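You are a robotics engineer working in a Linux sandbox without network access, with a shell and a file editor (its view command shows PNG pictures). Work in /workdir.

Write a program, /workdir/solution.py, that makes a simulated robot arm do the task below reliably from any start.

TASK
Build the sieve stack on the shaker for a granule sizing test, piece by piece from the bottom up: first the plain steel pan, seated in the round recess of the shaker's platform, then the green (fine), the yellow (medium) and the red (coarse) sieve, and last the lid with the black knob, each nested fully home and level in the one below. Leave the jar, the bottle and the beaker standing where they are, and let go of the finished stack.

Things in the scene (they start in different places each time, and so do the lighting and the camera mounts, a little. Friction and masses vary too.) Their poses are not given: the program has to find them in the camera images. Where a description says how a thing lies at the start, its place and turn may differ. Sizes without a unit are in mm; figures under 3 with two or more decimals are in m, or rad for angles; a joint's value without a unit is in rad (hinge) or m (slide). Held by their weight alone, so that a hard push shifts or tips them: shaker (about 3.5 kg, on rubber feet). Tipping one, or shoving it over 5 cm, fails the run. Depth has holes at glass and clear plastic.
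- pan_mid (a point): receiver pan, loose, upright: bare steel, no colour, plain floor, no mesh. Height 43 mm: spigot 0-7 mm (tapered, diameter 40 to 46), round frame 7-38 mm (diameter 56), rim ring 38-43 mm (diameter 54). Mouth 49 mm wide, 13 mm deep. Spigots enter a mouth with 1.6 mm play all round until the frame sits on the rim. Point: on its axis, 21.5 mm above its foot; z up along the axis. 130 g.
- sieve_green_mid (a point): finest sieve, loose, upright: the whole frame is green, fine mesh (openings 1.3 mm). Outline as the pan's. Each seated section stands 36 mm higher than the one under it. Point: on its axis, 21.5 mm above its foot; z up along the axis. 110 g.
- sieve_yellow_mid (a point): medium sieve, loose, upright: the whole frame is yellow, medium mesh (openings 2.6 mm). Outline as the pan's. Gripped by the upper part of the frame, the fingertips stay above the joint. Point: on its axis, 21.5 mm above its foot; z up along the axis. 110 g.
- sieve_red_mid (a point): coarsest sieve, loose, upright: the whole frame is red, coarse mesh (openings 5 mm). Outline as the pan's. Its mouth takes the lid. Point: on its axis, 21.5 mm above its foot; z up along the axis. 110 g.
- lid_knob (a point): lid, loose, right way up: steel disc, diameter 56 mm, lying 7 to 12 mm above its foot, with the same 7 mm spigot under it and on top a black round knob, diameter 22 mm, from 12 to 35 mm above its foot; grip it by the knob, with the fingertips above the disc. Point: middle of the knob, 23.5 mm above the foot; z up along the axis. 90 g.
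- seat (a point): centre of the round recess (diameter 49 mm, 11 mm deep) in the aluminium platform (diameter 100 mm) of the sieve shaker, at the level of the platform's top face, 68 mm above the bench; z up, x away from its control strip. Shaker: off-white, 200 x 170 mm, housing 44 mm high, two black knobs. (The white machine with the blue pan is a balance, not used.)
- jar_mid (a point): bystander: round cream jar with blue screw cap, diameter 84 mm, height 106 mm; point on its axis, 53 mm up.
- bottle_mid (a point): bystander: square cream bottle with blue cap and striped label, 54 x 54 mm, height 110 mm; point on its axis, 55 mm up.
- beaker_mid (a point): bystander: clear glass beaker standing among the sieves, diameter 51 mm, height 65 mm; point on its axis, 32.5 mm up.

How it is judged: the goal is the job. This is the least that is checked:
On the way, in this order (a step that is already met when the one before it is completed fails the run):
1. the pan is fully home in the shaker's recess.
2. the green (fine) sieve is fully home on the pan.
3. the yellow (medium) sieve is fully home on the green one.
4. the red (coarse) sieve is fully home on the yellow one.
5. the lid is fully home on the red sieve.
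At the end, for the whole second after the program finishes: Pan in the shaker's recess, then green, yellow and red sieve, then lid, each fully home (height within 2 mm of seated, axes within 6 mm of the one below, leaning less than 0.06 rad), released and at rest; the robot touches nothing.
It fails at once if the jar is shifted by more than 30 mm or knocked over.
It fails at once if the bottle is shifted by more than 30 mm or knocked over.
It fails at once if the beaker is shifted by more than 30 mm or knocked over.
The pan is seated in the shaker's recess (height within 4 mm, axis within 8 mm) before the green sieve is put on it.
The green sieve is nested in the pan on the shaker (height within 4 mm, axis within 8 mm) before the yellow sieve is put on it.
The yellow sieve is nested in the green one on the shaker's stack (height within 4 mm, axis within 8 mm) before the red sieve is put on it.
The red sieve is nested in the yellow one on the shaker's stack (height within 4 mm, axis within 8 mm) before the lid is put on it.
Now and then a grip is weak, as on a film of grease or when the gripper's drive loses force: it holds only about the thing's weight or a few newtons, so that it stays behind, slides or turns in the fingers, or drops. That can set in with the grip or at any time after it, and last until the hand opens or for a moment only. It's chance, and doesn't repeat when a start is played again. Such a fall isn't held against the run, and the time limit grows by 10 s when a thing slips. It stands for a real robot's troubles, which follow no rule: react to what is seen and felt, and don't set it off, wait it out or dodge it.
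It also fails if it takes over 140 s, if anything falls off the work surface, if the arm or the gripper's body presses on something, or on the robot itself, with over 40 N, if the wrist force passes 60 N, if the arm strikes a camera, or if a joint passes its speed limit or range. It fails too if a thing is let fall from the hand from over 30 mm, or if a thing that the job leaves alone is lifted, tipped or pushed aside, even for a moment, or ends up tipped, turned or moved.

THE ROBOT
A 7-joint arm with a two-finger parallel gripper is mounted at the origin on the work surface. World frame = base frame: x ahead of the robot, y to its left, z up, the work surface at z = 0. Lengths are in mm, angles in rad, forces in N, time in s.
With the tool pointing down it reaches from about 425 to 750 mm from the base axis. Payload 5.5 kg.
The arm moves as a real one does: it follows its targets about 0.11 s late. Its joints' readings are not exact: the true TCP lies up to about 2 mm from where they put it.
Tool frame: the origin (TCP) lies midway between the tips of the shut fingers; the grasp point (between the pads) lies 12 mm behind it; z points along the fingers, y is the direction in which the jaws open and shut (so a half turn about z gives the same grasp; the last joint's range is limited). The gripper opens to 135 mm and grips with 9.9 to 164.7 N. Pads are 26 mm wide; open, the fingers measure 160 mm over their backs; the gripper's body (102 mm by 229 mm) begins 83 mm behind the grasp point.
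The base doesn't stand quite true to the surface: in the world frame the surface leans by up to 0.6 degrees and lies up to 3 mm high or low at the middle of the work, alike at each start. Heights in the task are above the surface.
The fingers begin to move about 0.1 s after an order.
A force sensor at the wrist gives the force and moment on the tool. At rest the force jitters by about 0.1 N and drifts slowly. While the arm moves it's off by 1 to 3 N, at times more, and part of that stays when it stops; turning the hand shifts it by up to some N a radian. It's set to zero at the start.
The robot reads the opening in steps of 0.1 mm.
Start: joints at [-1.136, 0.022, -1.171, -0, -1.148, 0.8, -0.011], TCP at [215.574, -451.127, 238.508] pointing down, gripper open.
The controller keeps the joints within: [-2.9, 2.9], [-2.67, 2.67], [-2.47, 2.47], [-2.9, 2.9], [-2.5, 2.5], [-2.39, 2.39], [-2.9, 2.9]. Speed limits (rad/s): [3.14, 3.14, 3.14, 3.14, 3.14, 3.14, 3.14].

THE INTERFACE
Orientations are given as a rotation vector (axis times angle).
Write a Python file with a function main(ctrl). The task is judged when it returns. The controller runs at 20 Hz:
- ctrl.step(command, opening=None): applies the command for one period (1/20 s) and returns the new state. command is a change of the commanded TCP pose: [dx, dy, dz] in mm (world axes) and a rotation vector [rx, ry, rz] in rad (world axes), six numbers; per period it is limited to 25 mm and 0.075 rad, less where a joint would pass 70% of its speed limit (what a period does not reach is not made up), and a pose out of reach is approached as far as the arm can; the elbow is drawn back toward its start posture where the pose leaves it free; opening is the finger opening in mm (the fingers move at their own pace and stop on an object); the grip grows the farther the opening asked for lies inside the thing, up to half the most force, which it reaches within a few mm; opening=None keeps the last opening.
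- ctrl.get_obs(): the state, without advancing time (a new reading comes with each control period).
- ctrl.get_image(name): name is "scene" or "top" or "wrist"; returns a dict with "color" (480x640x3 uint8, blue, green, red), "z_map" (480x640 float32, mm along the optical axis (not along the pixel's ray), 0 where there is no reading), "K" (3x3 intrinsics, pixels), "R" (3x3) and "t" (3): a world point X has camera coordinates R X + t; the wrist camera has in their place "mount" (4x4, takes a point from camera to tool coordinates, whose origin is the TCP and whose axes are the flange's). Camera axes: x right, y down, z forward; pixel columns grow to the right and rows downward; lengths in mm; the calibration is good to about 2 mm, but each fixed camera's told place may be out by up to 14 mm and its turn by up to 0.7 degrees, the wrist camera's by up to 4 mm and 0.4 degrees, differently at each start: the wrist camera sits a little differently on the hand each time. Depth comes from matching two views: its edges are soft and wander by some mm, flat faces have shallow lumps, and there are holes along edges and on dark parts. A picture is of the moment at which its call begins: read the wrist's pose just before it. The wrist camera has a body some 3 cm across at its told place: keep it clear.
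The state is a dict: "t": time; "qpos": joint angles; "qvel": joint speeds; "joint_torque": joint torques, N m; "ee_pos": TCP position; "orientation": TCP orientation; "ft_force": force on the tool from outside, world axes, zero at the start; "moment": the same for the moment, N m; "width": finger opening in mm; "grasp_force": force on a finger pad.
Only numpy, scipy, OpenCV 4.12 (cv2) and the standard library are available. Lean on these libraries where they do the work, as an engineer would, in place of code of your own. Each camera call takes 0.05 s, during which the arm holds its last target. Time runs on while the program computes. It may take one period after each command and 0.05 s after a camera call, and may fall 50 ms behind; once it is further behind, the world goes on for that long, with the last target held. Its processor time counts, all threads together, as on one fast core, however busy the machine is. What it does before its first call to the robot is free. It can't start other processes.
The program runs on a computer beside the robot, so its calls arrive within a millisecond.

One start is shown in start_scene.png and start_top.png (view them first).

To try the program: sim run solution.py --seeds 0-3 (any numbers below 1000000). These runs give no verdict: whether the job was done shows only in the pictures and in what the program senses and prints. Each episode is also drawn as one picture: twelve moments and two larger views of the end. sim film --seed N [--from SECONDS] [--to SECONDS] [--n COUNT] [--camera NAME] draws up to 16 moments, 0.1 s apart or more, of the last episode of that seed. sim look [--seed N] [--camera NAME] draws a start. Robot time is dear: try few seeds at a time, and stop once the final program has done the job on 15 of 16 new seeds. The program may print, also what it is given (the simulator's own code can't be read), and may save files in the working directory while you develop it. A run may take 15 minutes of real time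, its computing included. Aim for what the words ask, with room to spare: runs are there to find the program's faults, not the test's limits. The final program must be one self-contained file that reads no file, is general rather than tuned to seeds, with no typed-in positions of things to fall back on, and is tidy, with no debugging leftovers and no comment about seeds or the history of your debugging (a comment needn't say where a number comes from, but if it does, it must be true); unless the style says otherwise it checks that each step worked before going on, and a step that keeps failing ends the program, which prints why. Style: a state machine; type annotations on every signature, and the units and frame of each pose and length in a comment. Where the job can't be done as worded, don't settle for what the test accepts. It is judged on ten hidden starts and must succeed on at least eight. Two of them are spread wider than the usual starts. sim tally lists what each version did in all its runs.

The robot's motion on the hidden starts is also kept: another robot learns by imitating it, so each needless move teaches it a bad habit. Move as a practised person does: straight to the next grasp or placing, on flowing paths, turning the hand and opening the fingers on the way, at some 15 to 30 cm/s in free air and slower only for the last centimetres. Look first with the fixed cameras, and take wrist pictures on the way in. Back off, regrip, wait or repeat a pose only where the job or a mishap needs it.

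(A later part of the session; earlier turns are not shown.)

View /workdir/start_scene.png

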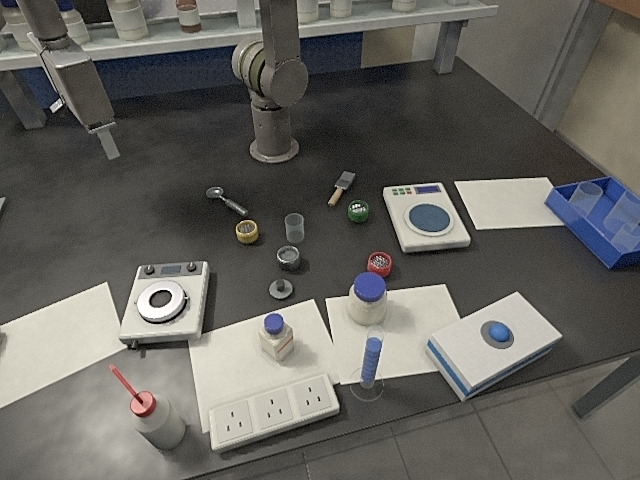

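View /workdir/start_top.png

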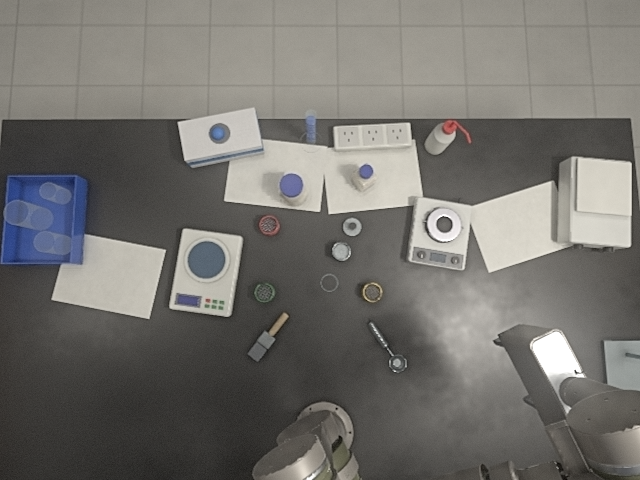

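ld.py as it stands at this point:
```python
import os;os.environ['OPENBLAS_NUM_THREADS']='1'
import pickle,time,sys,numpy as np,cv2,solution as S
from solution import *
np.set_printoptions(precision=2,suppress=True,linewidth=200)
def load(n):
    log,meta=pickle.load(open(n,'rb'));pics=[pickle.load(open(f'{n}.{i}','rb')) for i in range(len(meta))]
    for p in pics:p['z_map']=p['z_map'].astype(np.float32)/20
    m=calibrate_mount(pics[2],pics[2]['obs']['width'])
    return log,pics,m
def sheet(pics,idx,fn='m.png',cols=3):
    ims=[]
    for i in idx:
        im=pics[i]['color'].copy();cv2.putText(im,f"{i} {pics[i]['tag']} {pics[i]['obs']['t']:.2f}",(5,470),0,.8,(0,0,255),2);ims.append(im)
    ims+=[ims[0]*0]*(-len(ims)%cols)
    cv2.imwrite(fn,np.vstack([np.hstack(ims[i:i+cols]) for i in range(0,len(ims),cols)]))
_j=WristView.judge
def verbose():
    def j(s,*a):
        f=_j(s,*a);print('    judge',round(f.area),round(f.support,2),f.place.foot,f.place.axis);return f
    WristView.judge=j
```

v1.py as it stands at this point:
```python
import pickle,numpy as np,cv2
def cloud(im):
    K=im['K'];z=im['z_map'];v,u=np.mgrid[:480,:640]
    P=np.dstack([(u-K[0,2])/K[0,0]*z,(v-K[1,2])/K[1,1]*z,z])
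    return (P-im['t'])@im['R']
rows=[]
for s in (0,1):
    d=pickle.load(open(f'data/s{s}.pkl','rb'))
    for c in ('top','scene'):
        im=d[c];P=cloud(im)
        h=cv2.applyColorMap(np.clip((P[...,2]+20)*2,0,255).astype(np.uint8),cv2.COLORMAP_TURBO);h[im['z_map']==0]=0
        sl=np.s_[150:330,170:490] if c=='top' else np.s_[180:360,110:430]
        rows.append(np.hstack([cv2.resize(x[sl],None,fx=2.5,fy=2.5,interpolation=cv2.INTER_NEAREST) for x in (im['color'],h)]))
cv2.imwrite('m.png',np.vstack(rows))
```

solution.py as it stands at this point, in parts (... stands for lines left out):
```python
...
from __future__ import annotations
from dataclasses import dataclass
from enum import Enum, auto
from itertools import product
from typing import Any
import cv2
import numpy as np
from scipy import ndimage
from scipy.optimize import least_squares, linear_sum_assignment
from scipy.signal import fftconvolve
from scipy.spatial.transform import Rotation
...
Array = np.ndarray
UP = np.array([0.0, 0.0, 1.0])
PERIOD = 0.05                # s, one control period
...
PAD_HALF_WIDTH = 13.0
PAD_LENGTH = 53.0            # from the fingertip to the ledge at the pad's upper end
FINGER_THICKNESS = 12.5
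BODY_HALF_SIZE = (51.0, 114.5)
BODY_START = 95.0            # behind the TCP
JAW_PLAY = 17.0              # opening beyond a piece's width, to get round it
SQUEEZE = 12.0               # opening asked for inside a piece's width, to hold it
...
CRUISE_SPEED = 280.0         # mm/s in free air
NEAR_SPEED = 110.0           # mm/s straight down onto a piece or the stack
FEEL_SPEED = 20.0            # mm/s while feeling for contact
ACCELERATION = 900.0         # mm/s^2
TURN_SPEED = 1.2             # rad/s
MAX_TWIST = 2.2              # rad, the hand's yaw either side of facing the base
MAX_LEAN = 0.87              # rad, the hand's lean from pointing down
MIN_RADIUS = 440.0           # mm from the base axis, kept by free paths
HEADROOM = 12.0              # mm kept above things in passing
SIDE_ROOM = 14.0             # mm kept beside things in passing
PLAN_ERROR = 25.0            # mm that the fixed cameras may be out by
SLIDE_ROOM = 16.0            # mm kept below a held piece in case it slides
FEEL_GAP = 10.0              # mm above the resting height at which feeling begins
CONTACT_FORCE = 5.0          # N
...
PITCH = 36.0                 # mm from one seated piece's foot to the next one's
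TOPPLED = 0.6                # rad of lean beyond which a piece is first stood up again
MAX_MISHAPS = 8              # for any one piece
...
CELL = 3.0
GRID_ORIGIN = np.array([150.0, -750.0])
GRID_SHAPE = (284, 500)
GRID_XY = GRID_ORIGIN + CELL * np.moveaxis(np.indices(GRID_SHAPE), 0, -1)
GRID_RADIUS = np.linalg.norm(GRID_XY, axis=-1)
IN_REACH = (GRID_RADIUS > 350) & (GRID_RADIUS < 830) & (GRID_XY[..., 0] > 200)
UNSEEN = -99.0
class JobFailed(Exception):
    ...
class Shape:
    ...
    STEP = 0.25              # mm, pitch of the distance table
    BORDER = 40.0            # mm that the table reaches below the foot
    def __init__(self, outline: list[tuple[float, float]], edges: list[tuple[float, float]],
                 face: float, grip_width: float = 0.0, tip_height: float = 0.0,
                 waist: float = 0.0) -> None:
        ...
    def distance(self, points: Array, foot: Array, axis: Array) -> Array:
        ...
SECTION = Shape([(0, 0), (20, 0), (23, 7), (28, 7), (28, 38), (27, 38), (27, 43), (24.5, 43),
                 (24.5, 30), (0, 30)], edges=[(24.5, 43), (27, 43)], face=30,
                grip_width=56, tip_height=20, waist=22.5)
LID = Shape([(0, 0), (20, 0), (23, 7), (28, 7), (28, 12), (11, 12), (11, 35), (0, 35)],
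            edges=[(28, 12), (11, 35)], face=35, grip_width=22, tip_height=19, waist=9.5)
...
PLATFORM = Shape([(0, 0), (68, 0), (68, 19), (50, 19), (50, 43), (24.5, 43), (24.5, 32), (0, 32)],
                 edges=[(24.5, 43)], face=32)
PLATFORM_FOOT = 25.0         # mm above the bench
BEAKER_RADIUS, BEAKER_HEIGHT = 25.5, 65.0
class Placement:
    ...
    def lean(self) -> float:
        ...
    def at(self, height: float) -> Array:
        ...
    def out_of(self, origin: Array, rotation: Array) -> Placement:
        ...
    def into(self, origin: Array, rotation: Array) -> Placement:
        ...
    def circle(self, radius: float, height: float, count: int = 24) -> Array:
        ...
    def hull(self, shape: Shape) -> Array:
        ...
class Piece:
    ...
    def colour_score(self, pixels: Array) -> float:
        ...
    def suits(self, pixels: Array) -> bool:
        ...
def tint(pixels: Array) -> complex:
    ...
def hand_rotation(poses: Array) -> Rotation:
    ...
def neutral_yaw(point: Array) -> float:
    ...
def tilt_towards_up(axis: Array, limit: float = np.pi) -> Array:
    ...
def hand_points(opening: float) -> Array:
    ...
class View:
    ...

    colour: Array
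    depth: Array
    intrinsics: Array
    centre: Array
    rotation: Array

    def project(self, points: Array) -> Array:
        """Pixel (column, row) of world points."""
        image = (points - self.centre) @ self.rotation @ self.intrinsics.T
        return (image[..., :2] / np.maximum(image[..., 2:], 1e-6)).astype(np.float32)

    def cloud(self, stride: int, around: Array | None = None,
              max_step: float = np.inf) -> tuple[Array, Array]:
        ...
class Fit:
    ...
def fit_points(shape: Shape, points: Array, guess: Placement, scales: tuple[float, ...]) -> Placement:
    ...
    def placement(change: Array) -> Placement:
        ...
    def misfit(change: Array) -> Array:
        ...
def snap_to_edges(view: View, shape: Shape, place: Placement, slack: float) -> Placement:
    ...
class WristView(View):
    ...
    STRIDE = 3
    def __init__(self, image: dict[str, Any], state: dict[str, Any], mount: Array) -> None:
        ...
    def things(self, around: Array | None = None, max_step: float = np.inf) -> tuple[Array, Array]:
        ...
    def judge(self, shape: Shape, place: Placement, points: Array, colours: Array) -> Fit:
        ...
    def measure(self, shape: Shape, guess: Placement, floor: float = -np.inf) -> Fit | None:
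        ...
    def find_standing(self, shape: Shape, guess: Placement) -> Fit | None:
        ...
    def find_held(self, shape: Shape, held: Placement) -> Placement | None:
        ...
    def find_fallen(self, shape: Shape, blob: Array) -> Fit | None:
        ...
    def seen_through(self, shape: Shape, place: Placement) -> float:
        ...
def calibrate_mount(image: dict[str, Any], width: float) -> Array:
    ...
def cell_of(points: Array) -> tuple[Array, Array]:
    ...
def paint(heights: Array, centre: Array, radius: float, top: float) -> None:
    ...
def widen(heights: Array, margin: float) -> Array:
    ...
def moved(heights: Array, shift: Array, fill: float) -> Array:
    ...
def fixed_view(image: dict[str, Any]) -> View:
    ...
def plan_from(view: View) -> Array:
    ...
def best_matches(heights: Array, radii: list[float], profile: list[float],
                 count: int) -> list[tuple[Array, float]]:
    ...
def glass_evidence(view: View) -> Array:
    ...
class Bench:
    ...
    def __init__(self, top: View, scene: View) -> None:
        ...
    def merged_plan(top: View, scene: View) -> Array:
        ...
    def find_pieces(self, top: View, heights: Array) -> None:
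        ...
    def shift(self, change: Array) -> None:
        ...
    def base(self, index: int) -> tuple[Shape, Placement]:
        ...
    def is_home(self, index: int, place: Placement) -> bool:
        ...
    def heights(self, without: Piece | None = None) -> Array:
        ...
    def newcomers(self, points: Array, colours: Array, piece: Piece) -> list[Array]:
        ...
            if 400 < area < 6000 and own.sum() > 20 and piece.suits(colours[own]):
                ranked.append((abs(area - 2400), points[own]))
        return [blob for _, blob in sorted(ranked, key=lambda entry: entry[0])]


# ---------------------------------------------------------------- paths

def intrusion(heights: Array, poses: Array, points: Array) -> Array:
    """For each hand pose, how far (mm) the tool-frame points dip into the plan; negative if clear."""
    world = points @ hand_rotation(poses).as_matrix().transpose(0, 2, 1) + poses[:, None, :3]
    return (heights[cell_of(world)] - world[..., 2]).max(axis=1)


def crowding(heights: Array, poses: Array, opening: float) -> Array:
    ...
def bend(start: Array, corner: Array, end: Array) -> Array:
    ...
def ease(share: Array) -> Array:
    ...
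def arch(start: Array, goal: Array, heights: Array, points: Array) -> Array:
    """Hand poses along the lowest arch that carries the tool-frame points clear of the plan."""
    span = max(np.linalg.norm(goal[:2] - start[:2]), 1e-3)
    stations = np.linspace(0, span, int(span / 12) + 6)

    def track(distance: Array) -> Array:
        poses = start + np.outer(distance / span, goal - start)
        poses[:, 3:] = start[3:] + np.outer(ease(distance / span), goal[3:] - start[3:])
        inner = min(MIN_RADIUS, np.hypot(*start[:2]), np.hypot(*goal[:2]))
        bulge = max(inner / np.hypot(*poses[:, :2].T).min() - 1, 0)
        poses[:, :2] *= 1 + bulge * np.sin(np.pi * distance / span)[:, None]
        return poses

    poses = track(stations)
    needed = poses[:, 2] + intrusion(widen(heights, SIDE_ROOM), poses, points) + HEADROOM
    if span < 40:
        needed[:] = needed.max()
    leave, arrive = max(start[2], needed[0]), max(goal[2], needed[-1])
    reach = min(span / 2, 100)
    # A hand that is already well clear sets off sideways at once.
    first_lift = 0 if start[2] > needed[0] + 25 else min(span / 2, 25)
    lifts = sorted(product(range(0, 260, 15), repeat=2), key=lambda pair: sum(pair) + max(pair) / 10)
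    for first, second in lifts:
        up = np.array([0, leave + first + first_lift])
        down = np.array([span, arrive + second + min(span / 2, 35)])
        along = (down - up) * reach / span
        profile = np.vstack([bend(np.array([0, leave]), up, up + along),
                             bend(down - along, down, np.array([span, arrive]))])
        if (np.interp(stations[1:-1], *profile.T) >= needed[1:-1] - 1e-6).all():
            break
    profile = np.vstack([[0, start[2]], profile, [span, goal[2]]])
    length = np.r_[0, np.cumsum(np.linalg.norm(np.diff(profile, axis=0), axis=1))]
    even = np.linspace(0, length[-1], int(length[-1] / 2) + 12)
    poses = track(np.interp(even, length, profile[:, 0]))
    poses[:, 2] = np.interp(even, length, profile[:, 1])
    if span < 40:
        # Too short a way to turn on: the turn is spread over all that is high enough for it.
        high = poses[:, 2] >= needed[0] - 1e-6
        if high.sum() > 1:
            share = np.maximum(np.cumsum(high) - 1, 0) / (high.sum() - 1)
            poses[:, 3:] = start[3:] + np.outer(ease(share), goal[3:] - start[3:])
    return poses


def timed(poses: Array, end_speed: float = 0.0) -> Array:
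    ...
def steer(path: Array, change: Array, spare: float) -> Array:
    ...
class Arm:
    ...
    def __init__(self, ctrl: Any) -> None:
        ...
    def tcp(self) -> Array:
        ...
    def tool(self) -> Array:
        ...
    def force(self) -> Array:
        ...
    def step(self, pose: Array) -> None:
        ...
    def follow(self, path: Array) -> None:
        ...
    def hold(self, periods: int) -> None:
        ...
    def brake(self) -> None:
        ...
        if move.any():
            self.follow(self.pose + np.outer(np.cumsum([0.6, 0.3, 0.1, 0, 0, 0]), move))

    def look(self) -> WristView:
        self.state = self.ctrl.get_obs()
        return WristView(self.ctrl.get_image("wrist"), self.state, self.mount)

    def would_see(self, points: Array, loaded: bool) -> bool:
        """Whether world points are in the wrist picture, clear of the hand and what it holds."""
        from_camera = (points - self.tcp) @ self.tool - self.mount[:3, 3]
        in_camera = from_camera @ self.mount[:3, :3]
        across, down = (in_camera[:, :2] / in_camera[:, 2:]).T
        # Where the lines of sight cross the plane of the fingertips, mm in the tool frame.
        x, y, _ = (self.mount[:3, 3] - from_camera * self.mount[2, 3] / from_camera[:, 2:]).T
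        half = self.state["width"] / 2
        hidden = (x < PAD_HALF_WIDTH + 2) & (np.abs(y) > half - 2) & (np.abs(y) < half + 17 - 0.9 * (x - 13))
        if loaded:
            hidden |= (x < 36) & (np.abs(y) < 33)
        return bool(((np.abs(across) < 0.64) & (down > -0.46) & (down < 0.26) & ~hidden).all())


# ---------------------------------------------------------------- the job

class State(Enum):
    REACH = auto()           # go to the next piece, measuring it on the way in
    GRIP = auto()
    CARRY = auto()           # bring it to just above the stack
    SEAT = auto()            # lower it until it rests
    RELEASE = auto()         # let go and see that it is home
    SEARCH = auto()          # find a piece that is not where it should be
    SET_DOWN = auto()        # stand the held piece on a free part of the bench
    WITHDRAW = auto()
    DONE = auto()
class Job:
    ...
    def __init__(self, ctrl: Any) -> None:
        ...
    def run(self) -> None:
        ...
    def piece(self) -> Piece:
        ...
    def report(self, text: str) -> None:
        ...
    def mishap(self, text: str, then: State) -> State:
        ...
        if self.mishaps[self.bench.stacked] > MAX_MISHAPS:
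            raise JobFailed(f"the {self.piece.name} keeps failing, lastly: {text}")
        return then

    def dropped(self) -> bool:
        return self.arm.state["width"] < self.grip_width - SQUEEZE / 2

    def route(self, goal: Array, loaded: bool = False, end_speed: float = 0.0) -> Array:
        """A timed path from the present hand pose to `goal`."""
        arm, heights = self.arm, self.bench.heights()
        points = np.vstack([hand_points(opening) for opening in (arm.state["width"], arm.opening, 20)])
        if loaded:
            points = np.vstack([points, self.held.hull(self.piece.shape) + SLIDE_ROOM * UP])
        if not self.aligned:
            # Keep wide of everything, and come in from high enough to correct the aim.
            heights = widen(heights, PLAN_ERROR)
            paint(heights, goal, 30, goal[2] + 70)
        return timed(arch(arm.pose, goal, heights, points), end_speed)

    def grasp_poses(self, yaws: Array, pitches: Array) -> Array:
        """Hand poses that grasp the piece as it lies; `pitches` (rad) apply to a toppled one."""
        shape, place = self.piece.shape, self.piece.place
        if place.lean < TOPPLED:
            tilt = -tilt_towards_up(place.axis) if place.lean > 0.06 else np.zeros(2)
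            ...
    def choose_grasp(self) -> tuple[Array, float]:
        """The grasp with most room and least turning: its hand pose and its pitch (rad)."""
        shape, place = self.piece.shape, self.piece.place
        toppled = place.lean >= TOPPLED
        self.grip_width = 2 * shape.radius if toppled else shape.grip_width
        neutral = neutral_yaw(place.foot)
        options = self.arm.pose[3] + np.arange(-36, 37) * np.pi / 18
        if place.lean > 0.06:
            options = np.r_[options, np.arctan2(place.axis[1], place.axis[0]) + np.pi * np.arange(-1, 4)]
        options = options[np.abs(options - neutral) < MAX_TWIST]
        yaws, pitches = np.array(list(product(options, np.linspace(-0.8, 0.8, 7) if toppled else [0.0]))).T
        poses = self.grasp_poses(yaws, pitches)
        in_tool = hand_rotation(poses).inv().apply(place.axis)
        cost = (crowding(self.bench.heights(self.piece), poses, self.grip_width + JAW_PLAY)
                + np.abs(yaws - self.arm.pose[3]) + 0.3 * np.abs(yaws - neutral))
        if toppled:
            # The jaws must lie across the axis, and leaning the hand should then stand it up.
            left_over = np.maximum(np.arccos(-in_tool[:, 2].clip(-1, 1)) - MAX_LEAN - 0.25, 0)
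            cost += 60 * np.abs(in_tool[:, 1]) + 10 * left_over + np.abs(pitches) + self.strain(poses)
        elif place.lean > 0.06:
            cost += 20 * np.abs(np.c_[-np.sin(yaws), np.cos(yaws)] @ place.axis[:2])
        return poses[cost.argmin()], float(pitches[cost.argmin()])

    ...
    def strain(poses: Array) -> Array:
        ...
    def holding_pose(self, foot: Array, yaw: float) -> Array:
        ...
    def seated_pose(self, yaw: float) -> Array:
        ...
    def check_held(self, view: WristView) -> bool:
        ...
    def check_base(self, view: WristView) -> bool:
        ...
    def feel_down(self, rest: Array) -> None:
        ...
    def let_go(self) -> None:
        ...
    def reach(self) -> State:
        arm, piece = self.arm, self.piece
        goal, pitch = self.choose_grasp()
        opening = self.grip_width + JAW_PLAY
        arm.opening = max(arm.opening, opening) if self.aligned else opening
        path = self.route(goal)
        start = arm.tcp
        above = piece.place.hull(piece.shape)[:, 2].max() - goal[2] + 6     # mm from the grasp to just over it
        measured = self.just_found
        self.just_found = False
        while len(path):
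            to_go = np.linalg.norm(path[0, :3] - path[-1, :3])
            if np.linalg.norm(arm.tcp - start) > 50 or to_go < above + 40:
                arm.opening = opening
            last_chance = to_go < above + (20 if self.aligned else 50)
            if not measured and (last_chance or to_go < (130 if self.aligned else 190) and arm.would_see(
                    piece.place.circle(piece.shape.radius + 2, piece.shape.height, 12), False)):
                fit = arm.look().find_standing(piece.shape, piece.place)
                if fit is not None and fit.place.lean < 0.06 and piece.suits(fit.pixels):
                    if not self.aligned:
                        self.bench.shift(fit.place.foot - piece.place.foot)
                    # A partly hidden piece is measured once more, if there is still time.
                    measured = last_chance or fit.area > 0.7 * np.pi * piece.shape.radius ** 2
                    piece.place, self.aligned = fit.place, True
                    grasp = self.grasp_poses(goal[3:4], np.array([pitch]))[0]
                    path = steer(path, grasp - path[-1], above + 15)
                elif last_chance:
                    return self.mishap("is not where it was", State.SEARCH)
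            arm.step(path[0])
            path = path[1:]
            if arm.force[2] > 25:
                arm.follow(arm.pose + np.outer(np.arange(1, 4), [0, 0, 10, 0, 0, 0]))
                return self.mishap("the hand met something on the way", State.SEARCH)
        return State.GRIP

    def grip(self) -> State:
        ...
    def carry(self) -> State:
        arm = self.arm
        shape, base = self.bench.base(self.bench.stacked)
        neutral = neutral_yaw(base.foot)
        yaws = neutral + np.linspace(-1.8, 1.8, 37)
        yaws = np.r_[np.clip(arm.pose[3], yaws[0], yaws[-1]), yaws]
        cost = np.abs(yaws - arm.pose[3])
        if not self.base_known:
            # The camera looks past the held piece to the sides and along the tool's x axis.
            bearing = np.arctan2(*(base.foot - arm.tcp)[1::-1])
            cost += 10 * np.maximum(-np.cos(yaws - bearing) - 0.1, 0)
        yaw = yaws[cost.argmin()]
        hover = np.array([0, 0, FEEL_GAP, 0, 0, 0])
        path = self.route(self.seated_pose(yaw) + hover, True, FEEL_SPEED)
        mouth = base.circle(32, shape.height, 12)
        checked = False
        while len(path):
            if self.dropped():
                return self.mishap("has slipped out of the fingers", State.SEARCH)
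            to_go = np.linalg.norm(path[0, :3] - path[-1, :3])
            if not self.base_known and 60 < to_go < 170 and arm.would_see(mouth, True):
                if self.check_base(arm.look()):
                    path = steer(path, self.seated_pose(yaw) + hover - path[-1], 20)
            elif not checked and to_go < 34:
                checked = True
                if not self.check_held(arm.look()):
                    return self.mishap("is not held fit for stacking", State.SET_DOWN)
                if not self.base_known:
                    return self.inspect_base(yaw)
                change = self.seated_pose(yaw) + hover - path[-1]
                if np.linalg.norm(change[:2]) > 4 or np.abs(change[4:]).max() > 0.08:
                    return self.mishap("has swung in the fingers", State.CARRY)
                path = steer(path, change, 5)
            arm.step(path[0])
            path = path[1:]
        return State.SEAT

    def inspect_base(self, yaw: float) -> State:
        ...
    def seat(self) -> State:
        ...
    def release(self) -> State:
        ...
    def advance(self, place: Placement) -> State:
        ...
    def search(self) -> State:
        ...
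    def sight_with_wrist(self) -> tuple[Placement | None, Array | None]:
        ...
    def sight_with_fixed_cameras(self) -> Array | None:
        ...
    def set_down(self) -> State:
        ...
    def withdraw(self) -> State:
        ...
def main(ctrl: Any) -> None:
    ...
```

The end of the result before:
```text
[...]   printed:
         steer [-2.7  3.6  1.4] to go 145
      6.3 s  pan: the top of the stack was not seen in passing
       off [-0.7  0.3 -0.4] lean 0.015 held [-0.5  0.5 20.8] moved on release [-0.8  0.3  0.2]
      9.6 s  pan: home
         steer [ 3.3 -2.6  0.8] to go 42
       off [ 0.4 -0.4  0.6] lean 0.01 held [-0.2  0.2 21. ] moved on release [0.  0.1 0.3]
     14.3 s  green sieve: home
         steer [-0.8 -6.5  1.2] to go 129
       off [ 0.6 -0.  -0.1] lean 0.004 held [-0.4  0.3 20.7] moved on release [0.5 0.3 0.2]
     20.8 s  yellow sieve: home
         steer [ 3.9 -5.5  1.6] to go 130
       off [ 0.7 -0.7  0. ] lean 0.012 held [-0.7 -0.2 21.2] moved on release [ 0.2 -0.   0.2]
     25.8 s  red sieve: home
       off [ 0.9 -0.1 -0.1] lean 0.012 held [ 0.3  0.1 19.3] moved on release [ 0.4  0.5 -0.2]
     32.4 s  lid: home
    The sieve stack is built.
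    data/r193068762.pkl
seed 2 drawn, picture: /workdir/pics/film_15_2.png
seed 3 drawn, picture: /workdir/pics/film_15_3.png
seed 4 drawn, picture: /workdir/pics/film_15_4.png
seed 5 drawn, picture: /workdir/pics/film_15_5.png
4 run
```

```bash
cd /workdir; cat > p3.py <<'E'
exec(open('P.py').read())
B("    def would_see","# ---------------------------------------------------------------- the job",'''    def sees(self, points: Array, loaded: bool, poses: Array | None = None) -> Array:
        """Whether the wrist camera has a clear view of these world points, now or from each hand pose."""
        if poses is None:
            in_tool = (points - self.tcp) @ self.tool
        else:
            in_tool = (points - poses[:, None, :3]) @ hand_rotation(poses).as_matrix()
        sight = in_tool - self.mount[:3, 3]
        in_camera = sight @ self.mount[:3, :3]
        across, down = np.moveaxis(in_camera[..., :2] / in_camera[..., 2:], -1, 0)
        # Where the lines of sight cross the plane of the fingertips, mm in the tool frame.
        x, y, _ = np.moveaxis(self.mount[:3, 3] - sight * self.mount[2, 3] / sight[..., 2:], -1, 0)
        beyond = np.abs(y) - (self.state["width"] if loaded else self.opening) / 2
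        inward = PAD_HALF_WIDTH - x
        hidden = (inward > 0) & (beyond > 0) & (beyond < FINGER_THICKNESS + 0.65 * inward)
        if loaded:
            hidden |= (x < 34) & (np.abs(y) < 30)
        in_picture = (np.abs(across) < 0.66) & (down > -0.48) & (down < 0.27)
        return (in_picture & ~hidden).mean(axis=-1) > 0.9


''')
R('''    def route(self, goal: Array, loaded: bool = False, end_speed: float = 0.0) -> Array:
        """A timed path from the present hand pose to `goal`."""''','''    def route(self, goal: Array, loaded: bool = False, end_speed: float = 0.0, drop: float = 0.0) -> Array:
        """A timed path from the present hand pose to `goal`, its last `drop` mm or more straight down."""''')
R('''            # Keep wide of everything, and come in from high enough to correct the aim.
            heights = widen(heights, PLAN_ERROR)
            paint(heights, goal, 30, goal[2] + 70)
        return timed(arch(arm.pose, goal, heights, points), end_speed)
''','''            heights = widen(heights, PLAN_ERROR)
        return timed(arch(arm.pose, goal, heights, points, drop), end_speed)

    def has_view(self, path: Array, points: Array, loaded: bool, window: tuple[float, float]) -> bool:
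        """Whether the world points come into view while the path's end is within `window` mm."""
        to_go = np.linalg.norm(path[:, :3] - path[-1, :3], axis=1)
        in_time = (to_go > window[0] + LAG_DISTANCE) & (to_go < window[1] + LAG_DISTANCE)
        return bool(np.count_nonzero(self.arm.sees(points, loaded, path) & in_time) >= 2)
''')
R("MIN_RADIUS =","LAG_DISTANCE = 30.0          # mm that the hand trails its target in free air\nMIN_RADIUS =")
R('''points: Array) -> Array:
    """Hand poses along the lowest arch that carries the tool-frame points clear of the plan."""''','''points: Array, drop: float) -> Array:
    """Hand poses along the lowest arch that carries the tool-frame points clear of the plan.

    It comes straight down for at least its last `drop` mm.
    """''')
R("max(goal[2], needed[-1])","max(goal[2] + drop, needed[-1])")
R('''        path = self.route(goal)
        start = arm.tcp
        above = piece.place.hull(piece.shape)[:, 2].max() - goal[2] + 6     # mm from the grasp to just over it
        measured = self.just_found
        self.just_found = False
''','''        measured, self.just_found = self.just_found, False
        # Distances from the grasp, mm: to just over the piece, and between which it is to be measured.
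        above = piece.place.hull(piece.shape)[:, 2].max() - goal[2] + 6
        window = (above + 25, 130) if self.aligned else (above + 50, 170)
        rim = piece.place.circle(piece.shape.radius, piece.shape.height)
        for drop in above + (0 if self.aligned else 35) + np.arange(0, 80, 20):
            path = self.route(goal, drop=drop)
            if measured or self.has_view(path, rim, False, window):
                break
        start = arm.tcp
''')
R('''            last_chance = to_go < above + (20 if self.aligned else 50)
            if not measured and (last_chance or to_go < (130 if self.aligned else 190) and arm.would_see(
                    piece.place.circle(piece.shape.radius + 2, piece.shape.height, 12), False)):
''','''            last_chance = to_go < window[0]
            if not measured and (last_chance or to_go < window[1] and arm.sees(rim, False)):
''')
R('''                    # A partly hidden piece is measured once more, if there is still time.
                    measured = last_chance or fit.area > 0.7 * np.pi * piece.shape.radius ** 2
                    piece.place, self.aligned = fit.place, True
''','''                    piece.place, self.aligned, measured = fit.place, True, True
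''')
B("        neutral = neutral_yaw(base.foot)","        checked = False",'''        mouth = base.circle(27, shape.height)
        hover = np.array([0, 0, FEEL_GAP, 0, 0, 0])
        window = (50, 170)               # mm from the path's end between which the mouth may be measured
        # Keep the yaw, unless the camera must be turned to the stack to see it past the held piece.
        twist = neutral_yaw(base.foot) + np.array([-1.8, 1.8])
        bearing = np.arctan2(*(base.foot - arm.tcp)[1::-1])
        to_face = (bearing - arm.pose[3] + np.pi) % (2 * np.pi) - np.pi
        for turn, drop in ((0, 0), (0.4, 0), (0.4, 45), (0.8, 45), (1.0, 70)):
            yaw = np.clip(arm.pose[3] + turn * to_face, *twist)
            path = self.route(self.seated_pose(yaw) + hover, True, FEEL_SPEED, drop)
            if self.base_known or self.has_view(path, mouth, True, window):
                break
''')
R("60 < to_go < 170 and arm.would_see(mouth, True)","window[0] < to_go < window[1] and arm.sees(mouth, True)")
W()
E
python3 p3.py; cat > t4.py <<'E'
from ld import *
import copy
class Mock:
    def __init__(s,d):s.d=d
    def get_obs(s):return s.d['obs']
    def get_image(s,n):return s.d[n]
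class Stop(Exception):pass
can=[]
for s in range(8):
    d=pickle.load(open(f'data/s{s}.pkl','rb'));j=Job(Mock(d));a=j.arm;b=j.bench
    rt=j.route;hv=j.has_view;rec=[];seen=[]
    def route(*x,**k):p=rt(*x,**k);rec.append(p);return p
    def has(*x):r=hv(*x);seen.append(r);return r
    j.route=route;j.has_view=has
    def stop(*x):raise Stop
    a.step=stop;a.look=stop
    def at(p,w):a.pose=p.copy();a.opening=w;a.state=dict(a.state,ee_pos=p[:3].copy(),orientation=hand_rotation(p).as_rotvec(),width=w)
    im=np.full((330,1800,3),255,np.uint8);x0=0;line=f'{s}'
    for k in range(5):
        for f in (j.reach,j.carry):
            t=time.process_time();seen.clear();p0=a.pose.copy()
            try:f()
            except Stop:pass
            p=rec[-1];line+=f" | {''.join('ny'[int(r)] for r in seen)} {time.process_time()-t:.2f} {len(p)/20:.1f}s y{p[-1,3]-p0[3]:+.1f}"
            p=np.vstack([p0,p]);L=np.r_[0,np.cumsum(np.linalg.norm(np.diff(p[:,:2],axis=0),axis=1))]
            for l,z in zip(L,p[:,2]):cv2.circle(im,(int((x0+l)*.33)+10,int(110-z*.33)),1,(0,0,255*(f==j.carry)),-1)
            x0+=L[-1]+20
            if f==j.reach:
                at(p[-1],j.grip_width);j.aligned=True;j.held=j.piece.place.into(a.tcp,a.tool);j.piece.place=None
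            else:
                at(p[-1]-[0,0,10,0,0,0],j.grip_width+17);j.piece.place=Placement(b.base(k)[1].foot+36*UP,UP);b.stacked+=1;j.base_known=True
    print(line);can.append(im[:120])
cv2.imwrite('m.png',np.vstack(can))
E
python3 t4.py
```

View /workdir/m.png

```text
0 | y 0.03 3.1s y+0.0 | y 0.01 2.0s y+0.1 | nny 0.05 2.5s y+0.0 |  0.01 2.4s y+0.0 | nny 0.04 2.6s y+0.9 |  0.01 2.2s y+0.0 | nny 0.05 3.2s y+0.0 |  0.01 3.0s y+0.0 | nny 0.05 2.2s y+0.0 |  0.01 2.1s y+0.0
1 | y 0.03 2.7s y+0.3 | y 0.01 1.9s y+0.0 | y 0.02 2.5s y-0.7 |  0.01 2.5s y+0.0 | y 0.02 2.6s y+0.0 |  0.01 2.6s y+0.0 | y 0.02 1.9s y+0.0 |  0.01 1.9s y+0.0 | y 0.02 2.2s y+0.0 |  0.01 2.2s y+0.0
2 | y 0.02 2.8s y+0.2 | y 0.01 2.5s y+0.0 | nny 0.04 2.6s y+0.5 |  0.01 2.4s y+0.0 | nny 0.04 2.2s y+0.0 |  0.01 2.0s y+0.0 | nny 0.04 2.8s y+0.0 |  0.01 2.6s y+0.0 | y 0.02 1.9s y+0.0 |  0.01 1.9s y+0.0
3 | y 0.02 2.1s y+0.0 | nnny 0.04 2.9s y+2.0 | nny 0.04 2.4s y+0.2 |  0.01 2.1s y-0.0 | nny 0.05 3.3s y+0.0 |  0.01 3.1s y+0.0 | nny 0.05 3.5s y-0.9 |  0.01 3.1s y+0.0 | ny 0.04 2.9s y+0.0 |  0.01 2.9s y+0.0
4 | y 0.02 2.3s y+0.0 | y 0.01 2.5s y+0.0 | y 0.02 2.5s y+1.7 |  0.01 1.6s y+0.0 | y 0.02 1.8s y+0.0 |  0.01 1.9s y+0.0 | y 0.02 1.9s y+0.0 |  0.01 1.9s y+0.0 | y 0.02 2.4s y+0.0 |  0.01 2.4s y+0.0
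5 | y 0.03 3.3s y-0.9 | nnny 0.04 3.5s y+2.5 | ny 0.03 1.7s y+0.0 |  0.01 1.6s y+0.0 | nny 0.04 2.6s y+0.0 |  0.01 2.5s y+0.0 | y 0.02 1.8s y+0.0 |  0.01 1.9s y+0.0 | ny 0.03 2.6s y-0.2 |  0.01 2.5s y+0.0
6 | y 0.03 2.9s y+0.0 | y 0.01 2.0s y+0.1 | nny 0.04 2.5s y-0.7 |  0.01 2.4s y+0.7 | nny 0.04 3.1s y+0.3 |  0.01 3.0s y+0.0 | nny 0.04 2.2s y+0.9 |  0.01 1.9s y+0.0 | y 0.02 2.6s y+0.0 |  0.01 2.6s y+0.0
7 | y 0.02 2.7s y+0.0 | ny 0.02 2.0s y+1.0 | ny 0.03 1.7s y+0.0 |  0.01 1.6s y+0.0 | y 0.02 2.5s y+0.0 |  0.01 2.4s y+0.0 | y 0.02 1.8s y+0.0 |  0.01 1.8s y+0.0 | y 0.02 2.4s y+0.0 |  0.01 2.4s y+0.0
```

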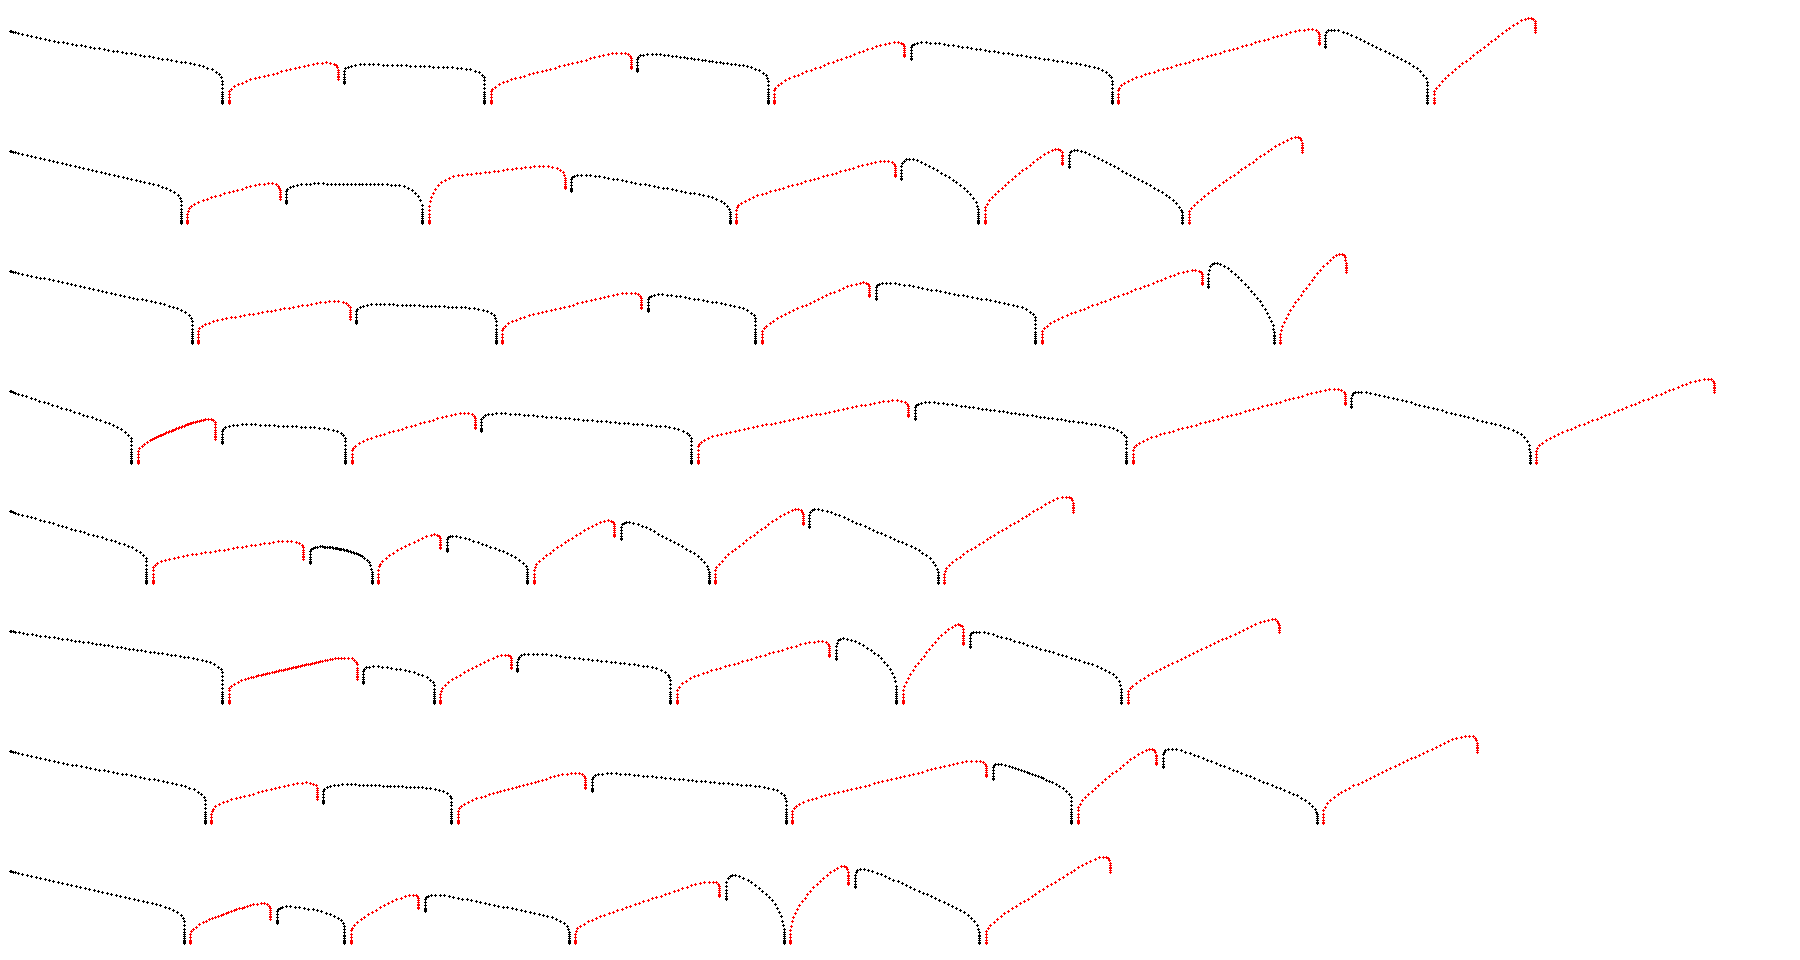

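```bash
cd /workdir; cat > p4.py <<'E'
exec(open('P.py').read())
R('''        if toppled:
            # The jaws''','''        if not self.base_known and not toppled:
            # The stack is yet to be measured past the held piece: the camera should not face away.
            bearing = np.arctan2(*(self.bench.platform.foot - place.foot)[1::-1])
            cost += 1.5 * np.maximum(np.arccos(np.cos(yaws - bearing)) - 1.5, 0)
        if toppled:
            # The jaws''')
R("((0, 0), (0.4, 0), (0.4, 45), (0.8, 45), (1.0, 70))","((0, 0), (0, 45), (0.5, 0), (0.5, 45), (1.1, 45), (1.8, 45), (np.pi, 70))")
R("arm.pose[3] + turn * to_face","arm.pose[3] + np.clip(to_face, -turn, turn)")
W()
E
python3 p4.py; python3 t4.py | cut -c1-110
cat > drop.txt <<'E'

# fault injection: open the fingers in mid-carry, once per listed piece, at a given distance from the stack
PLAN={0:60,1:85,2:45,3:150,4:70}
def HOOK(s,op):
    j=s.job
    if j and s.tag=='carry':
        k=j.bench.stacked
        if k in PLAN and np.linalg.norm((j.arm.tcp-j.bench.platform.foot)[:2])<PLAN[k]+40:
            del PLAN[k];s.drop=3;s.arm_w=j.grip_width;print('   INJECT drop',k,np.round(j.arm.tcp))
    if getattr(s,'drop',0):
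        s.drop-=1;return s.arm_w+6
    return op
E
python3 mkdev.py drop.txt; rm data/r*; sim run dev.py --seeds 6-7
```

```text
0 | y 0.03 3.1s y+0.0 | y 0.01 2.0s y+0.1 | nny 0.04 2.5s y+0.0 |  0.01 2.4s y+0.0 | nny 0.04 2.6s y+0.9 |  0.
1 | y 0.03 2.7s y+0.5 | y 0.01 1.9s y+0.0 | y 0.02 2.6s y-0.9 |  0.01 2.5s y+0.0 | y 0.02 2.6s y+0.0 |  0.01 2
2 | y 0.02 2.8s y+0.2 | y 0.01 2.5s y+0.0 | nny 0.04 2.6s y+0.5 |  0.01 2.4s y+0.0 | nny 0.04 2.2s y+0.0 |  0.
3 | ny 0.04 2.4s y+0.9 | y 0.01 1.7s y+0.0 | y 0.03 2.2s y-0.2 |  0.01 2.1s y+0.0 | nny 0.05 3.5s y+1.2 |  0.0
4 | y 0.03 2.3s y+0.0 | y 0.01 2.5s y+0.0 | y 0.03 2.5s y+1.7 |  0.01 1.6s y+0.0 | y 0.03 1.8s y+0.0 |  0.01 1
5 | ny 0.04 3.4s y+1.2 | y 0.01 2.2s y+0.0 | nny 0.05 1.8s y+0.0 |  0.01 1.6s y+0.0 | y 0.03 2.5s y+0.0 |  0.0
6 | y 0.02 2.9s y+0.0 | y 0.01 2.0s y+0.1 | nny 0.04 2.5s y-0.7 |  0.01 2.4s y+0.7 | nny 0.06 3.1s y+0.3 |  0.
7 | y 0.02 2.9s y+0.9 | y 0.01 1.7s y+0.0 | nny 0.04 2.0s y+0.7 |  0.01 1.6s y+0.0 | nny 0.04 2.5s y+0.0 |  0.
seed 6: ran (83.4 s, 1.0 s of it while the program computed)
  peaks (forces smoothed over 0.04 s; joint_speed as a share of its limit): {'wrist_N': 16.94, 'joint_speed': 0.53}
  printed:
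         steer [3.6 3.5 2.1] to go 147
       INJECT drop 0 [426. 304. 141.]
      5.2 s  pan: has slipped out of the fingers
      7.1 s  pan: found at [418. 336.  61.] mm, leaning 0.77 rad
     13.2 s  pan: set down on the bench
     14.6 s  pan: is to be picked up afresh
     15.4 s  pan: found at [410. 220.   2.] mm, leaning 0.01 rad
       off [-0.5  0.4 -0.2] lean 0.013 held [ 0.2 -0.2 21.3] moved on release [-0.3  0.2  0.2]
     20.4 s  pan: home
       INJECT drop 1 [497. 311. 163.]
     25.1 s  green sieve: has slipped out of the fingers
     27.6 s  green sieve: found at [506. 112.   3.] mm, leaning 0.00 rad
       off [0.2 0.7 0.2] lean 0.005 held [ 1.1  0.1 21.5] moved on release [0.3 0.4 0.1]
     31.9 s  green sieve: home
         steer [-4.2 -0.1  0.6] to go 128
       INJECT drop 2 [445. 326. 212.]
         steer [-2.5 -0.6  1.6] to go 29
     38.0 s  yellow sieve: has slipped out of the fingers
     38.8 s  yellow sieve: found at [422. 385. 142.] mm, leaning 0.47 rad
     41.5 s  yellow sieve: the top of the stack was not seen in passing
       off [ 0.6  0.4 -0.2] lean 0.01 held [-0.9 -0.1 21.3] moved on release [0.4 0.1 0.2]
     44.9 s  yellow sieve: home
       INJECT drop 3 [548. 261. 131.]
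     48.6 s  red sieve: has slipped out of the fingers
     50.7 s  red sieve: found at [598. 285.  45.] mm, leaning 3.12 rad
     56.0 s  red sieve: set down on the bench
     57.5 s  red sieve: is to be picked up afresh
     58.2 s  red sieve: found at [413. 218.  30.] mm, leaning 1.57 rad
     62.9 s  red sieve: set down on the bench
     64.4 s  red sieve: is to be picked up afresh
     65.1 s  red sieve: found at [404. 205.   3.] mm, leaning 0.01 rad
       off [-0.1  0.7  0.4] lean 0.009 held [ 0.9  0.3 21.1] moved on release [-0.4  0.2  0. ]
     69.1 s  red sieve: home
       INJECT drop 4 [445. 289. 256.]
     74.4 s  lid: has slipped out of the fingers
     77.0 s  lid: found at [481. 141.   2.] mm, leaning 0.02 rad
       off [ 0.3  0.2 -0.1] lean 0.008 held [ 1.1 -0.2 19.9] moved on release [ 0.5  0.4 -0.1]
     81.2 s  lid: home
    The sieve stack is built.
    data/r504671158.pkl
seed 7: ran (66.5 s, 0.9 s of it while the program computed)
  peaks (forces smoothed over 0.04 s; joint_speed as a share of its limit): {'wrist_N': 18.16, 'joint_speed': 0.49}
  printed:
         steer [-0.8  5.1  1.4] to go 165
         steer [ 5.8 -1.4  1.2] to go 97
       INJECT drop 0 [ 486. -168.  131.]
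      4.8 s  pan: is not held fit for stacking
      5.7 s  pan: found at [ 478. -223.   70.] mm, leaning 0.02 rad
      6.9 s  pan: the top of the stack was not seen in passing
       off [-0.7 -0.8  0.2] lean 0.022 held [ 0.4  0.2 22.5] moved on release [-0.6 -0.6  0.2]
     10.8 s  pan: home
         steer [ 0.4 -3.1  0.2] to go 61
       INJECT drop 1 [ 577. -223.  134.]
     14.2 s  green sieve: has slipped out of the fingers
     16.6 s  green sieve: found at [ 636. -192.   44.] mm, leaning 3.12 rad
     22.3 s  green sieve: set down on the bench
     23.8 s  green sieve: is to be picked up afresh
     24.5 s  green sieve: found at [524.  -4.  29.] mm, leaning 1.56 rad
     29.6 s  green sieve: set down on the bench
     31.0 s  green sieve: is to be picked up afresh
     31.8 s  green sieve: found at [515.   3.   2.] mm, leaning 0.01 rad
       off [ 0.6 -0.6  0.7] lean 0.009 held [ 0.8  0.3 20.5] moved on release [ 0.7 -0.1  0.1]
     36.2 s  green sieve: home
         steer [-1.4 -3.2  0.5] to go 129
       INJECT drop 2 [ 460. -180.  205.]
     41.1 s  yellow sieve: has moved in the fingers
     41.1 s  yellow sieve: has swung in the fingers
     41.4 s  yellow sieve: has slipped out of the fingers
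     41.9 s  yellow sieve: found at [ 464. -240.  143.] mm, leaning 0.56 rad
     44.6 s  yellow sieve: the top of the stack was not seen in passing
       off [-0.6 -0.3  0.7] lean 0.006 held [-0.6  0.  21.1] moved on release [-0.4 -0.   0.1]
     47.8 s  yellow sieve: home
         steer [ 3.6 -3.4  1.3] to go 91
       INJECT drop 3 [411. -89.  24.]
     51.4 s  red sieve: has moved in the fingers
         steer [-0.3  0.3 14.1] to go 28
       off [-0.1  0.2  0. ] lean 0.004 held [-0.3 -0.4 35.4] moved on release [-0.   0.7 -0.2]
     52.8 s  red sieve: home
       INJECT drop 4 [ 476. -157.  257.]
     57.5 s  lid: has slipped out of the fingers
     59.9 s  lid: found at [ 463. -109.    2.] mm, leaning 0.01 rad
         steer [ 1.3  3.1 -0.5] to go 87
       off [ 0.7 -0.8  0.4] lean 0.007 held [ 0.4  0.6 19.1] moved on release [ 0.1 -0.7  0.1]
     64.2 s  lid: home
    The sieve stack is built.
    data/r443287583.pkl
seed 6 drawn, picture: /workdir/pics/film_17_6.png
seed 7 drawn, picture: /workdir/pics/film_17_7.png
2 run
```

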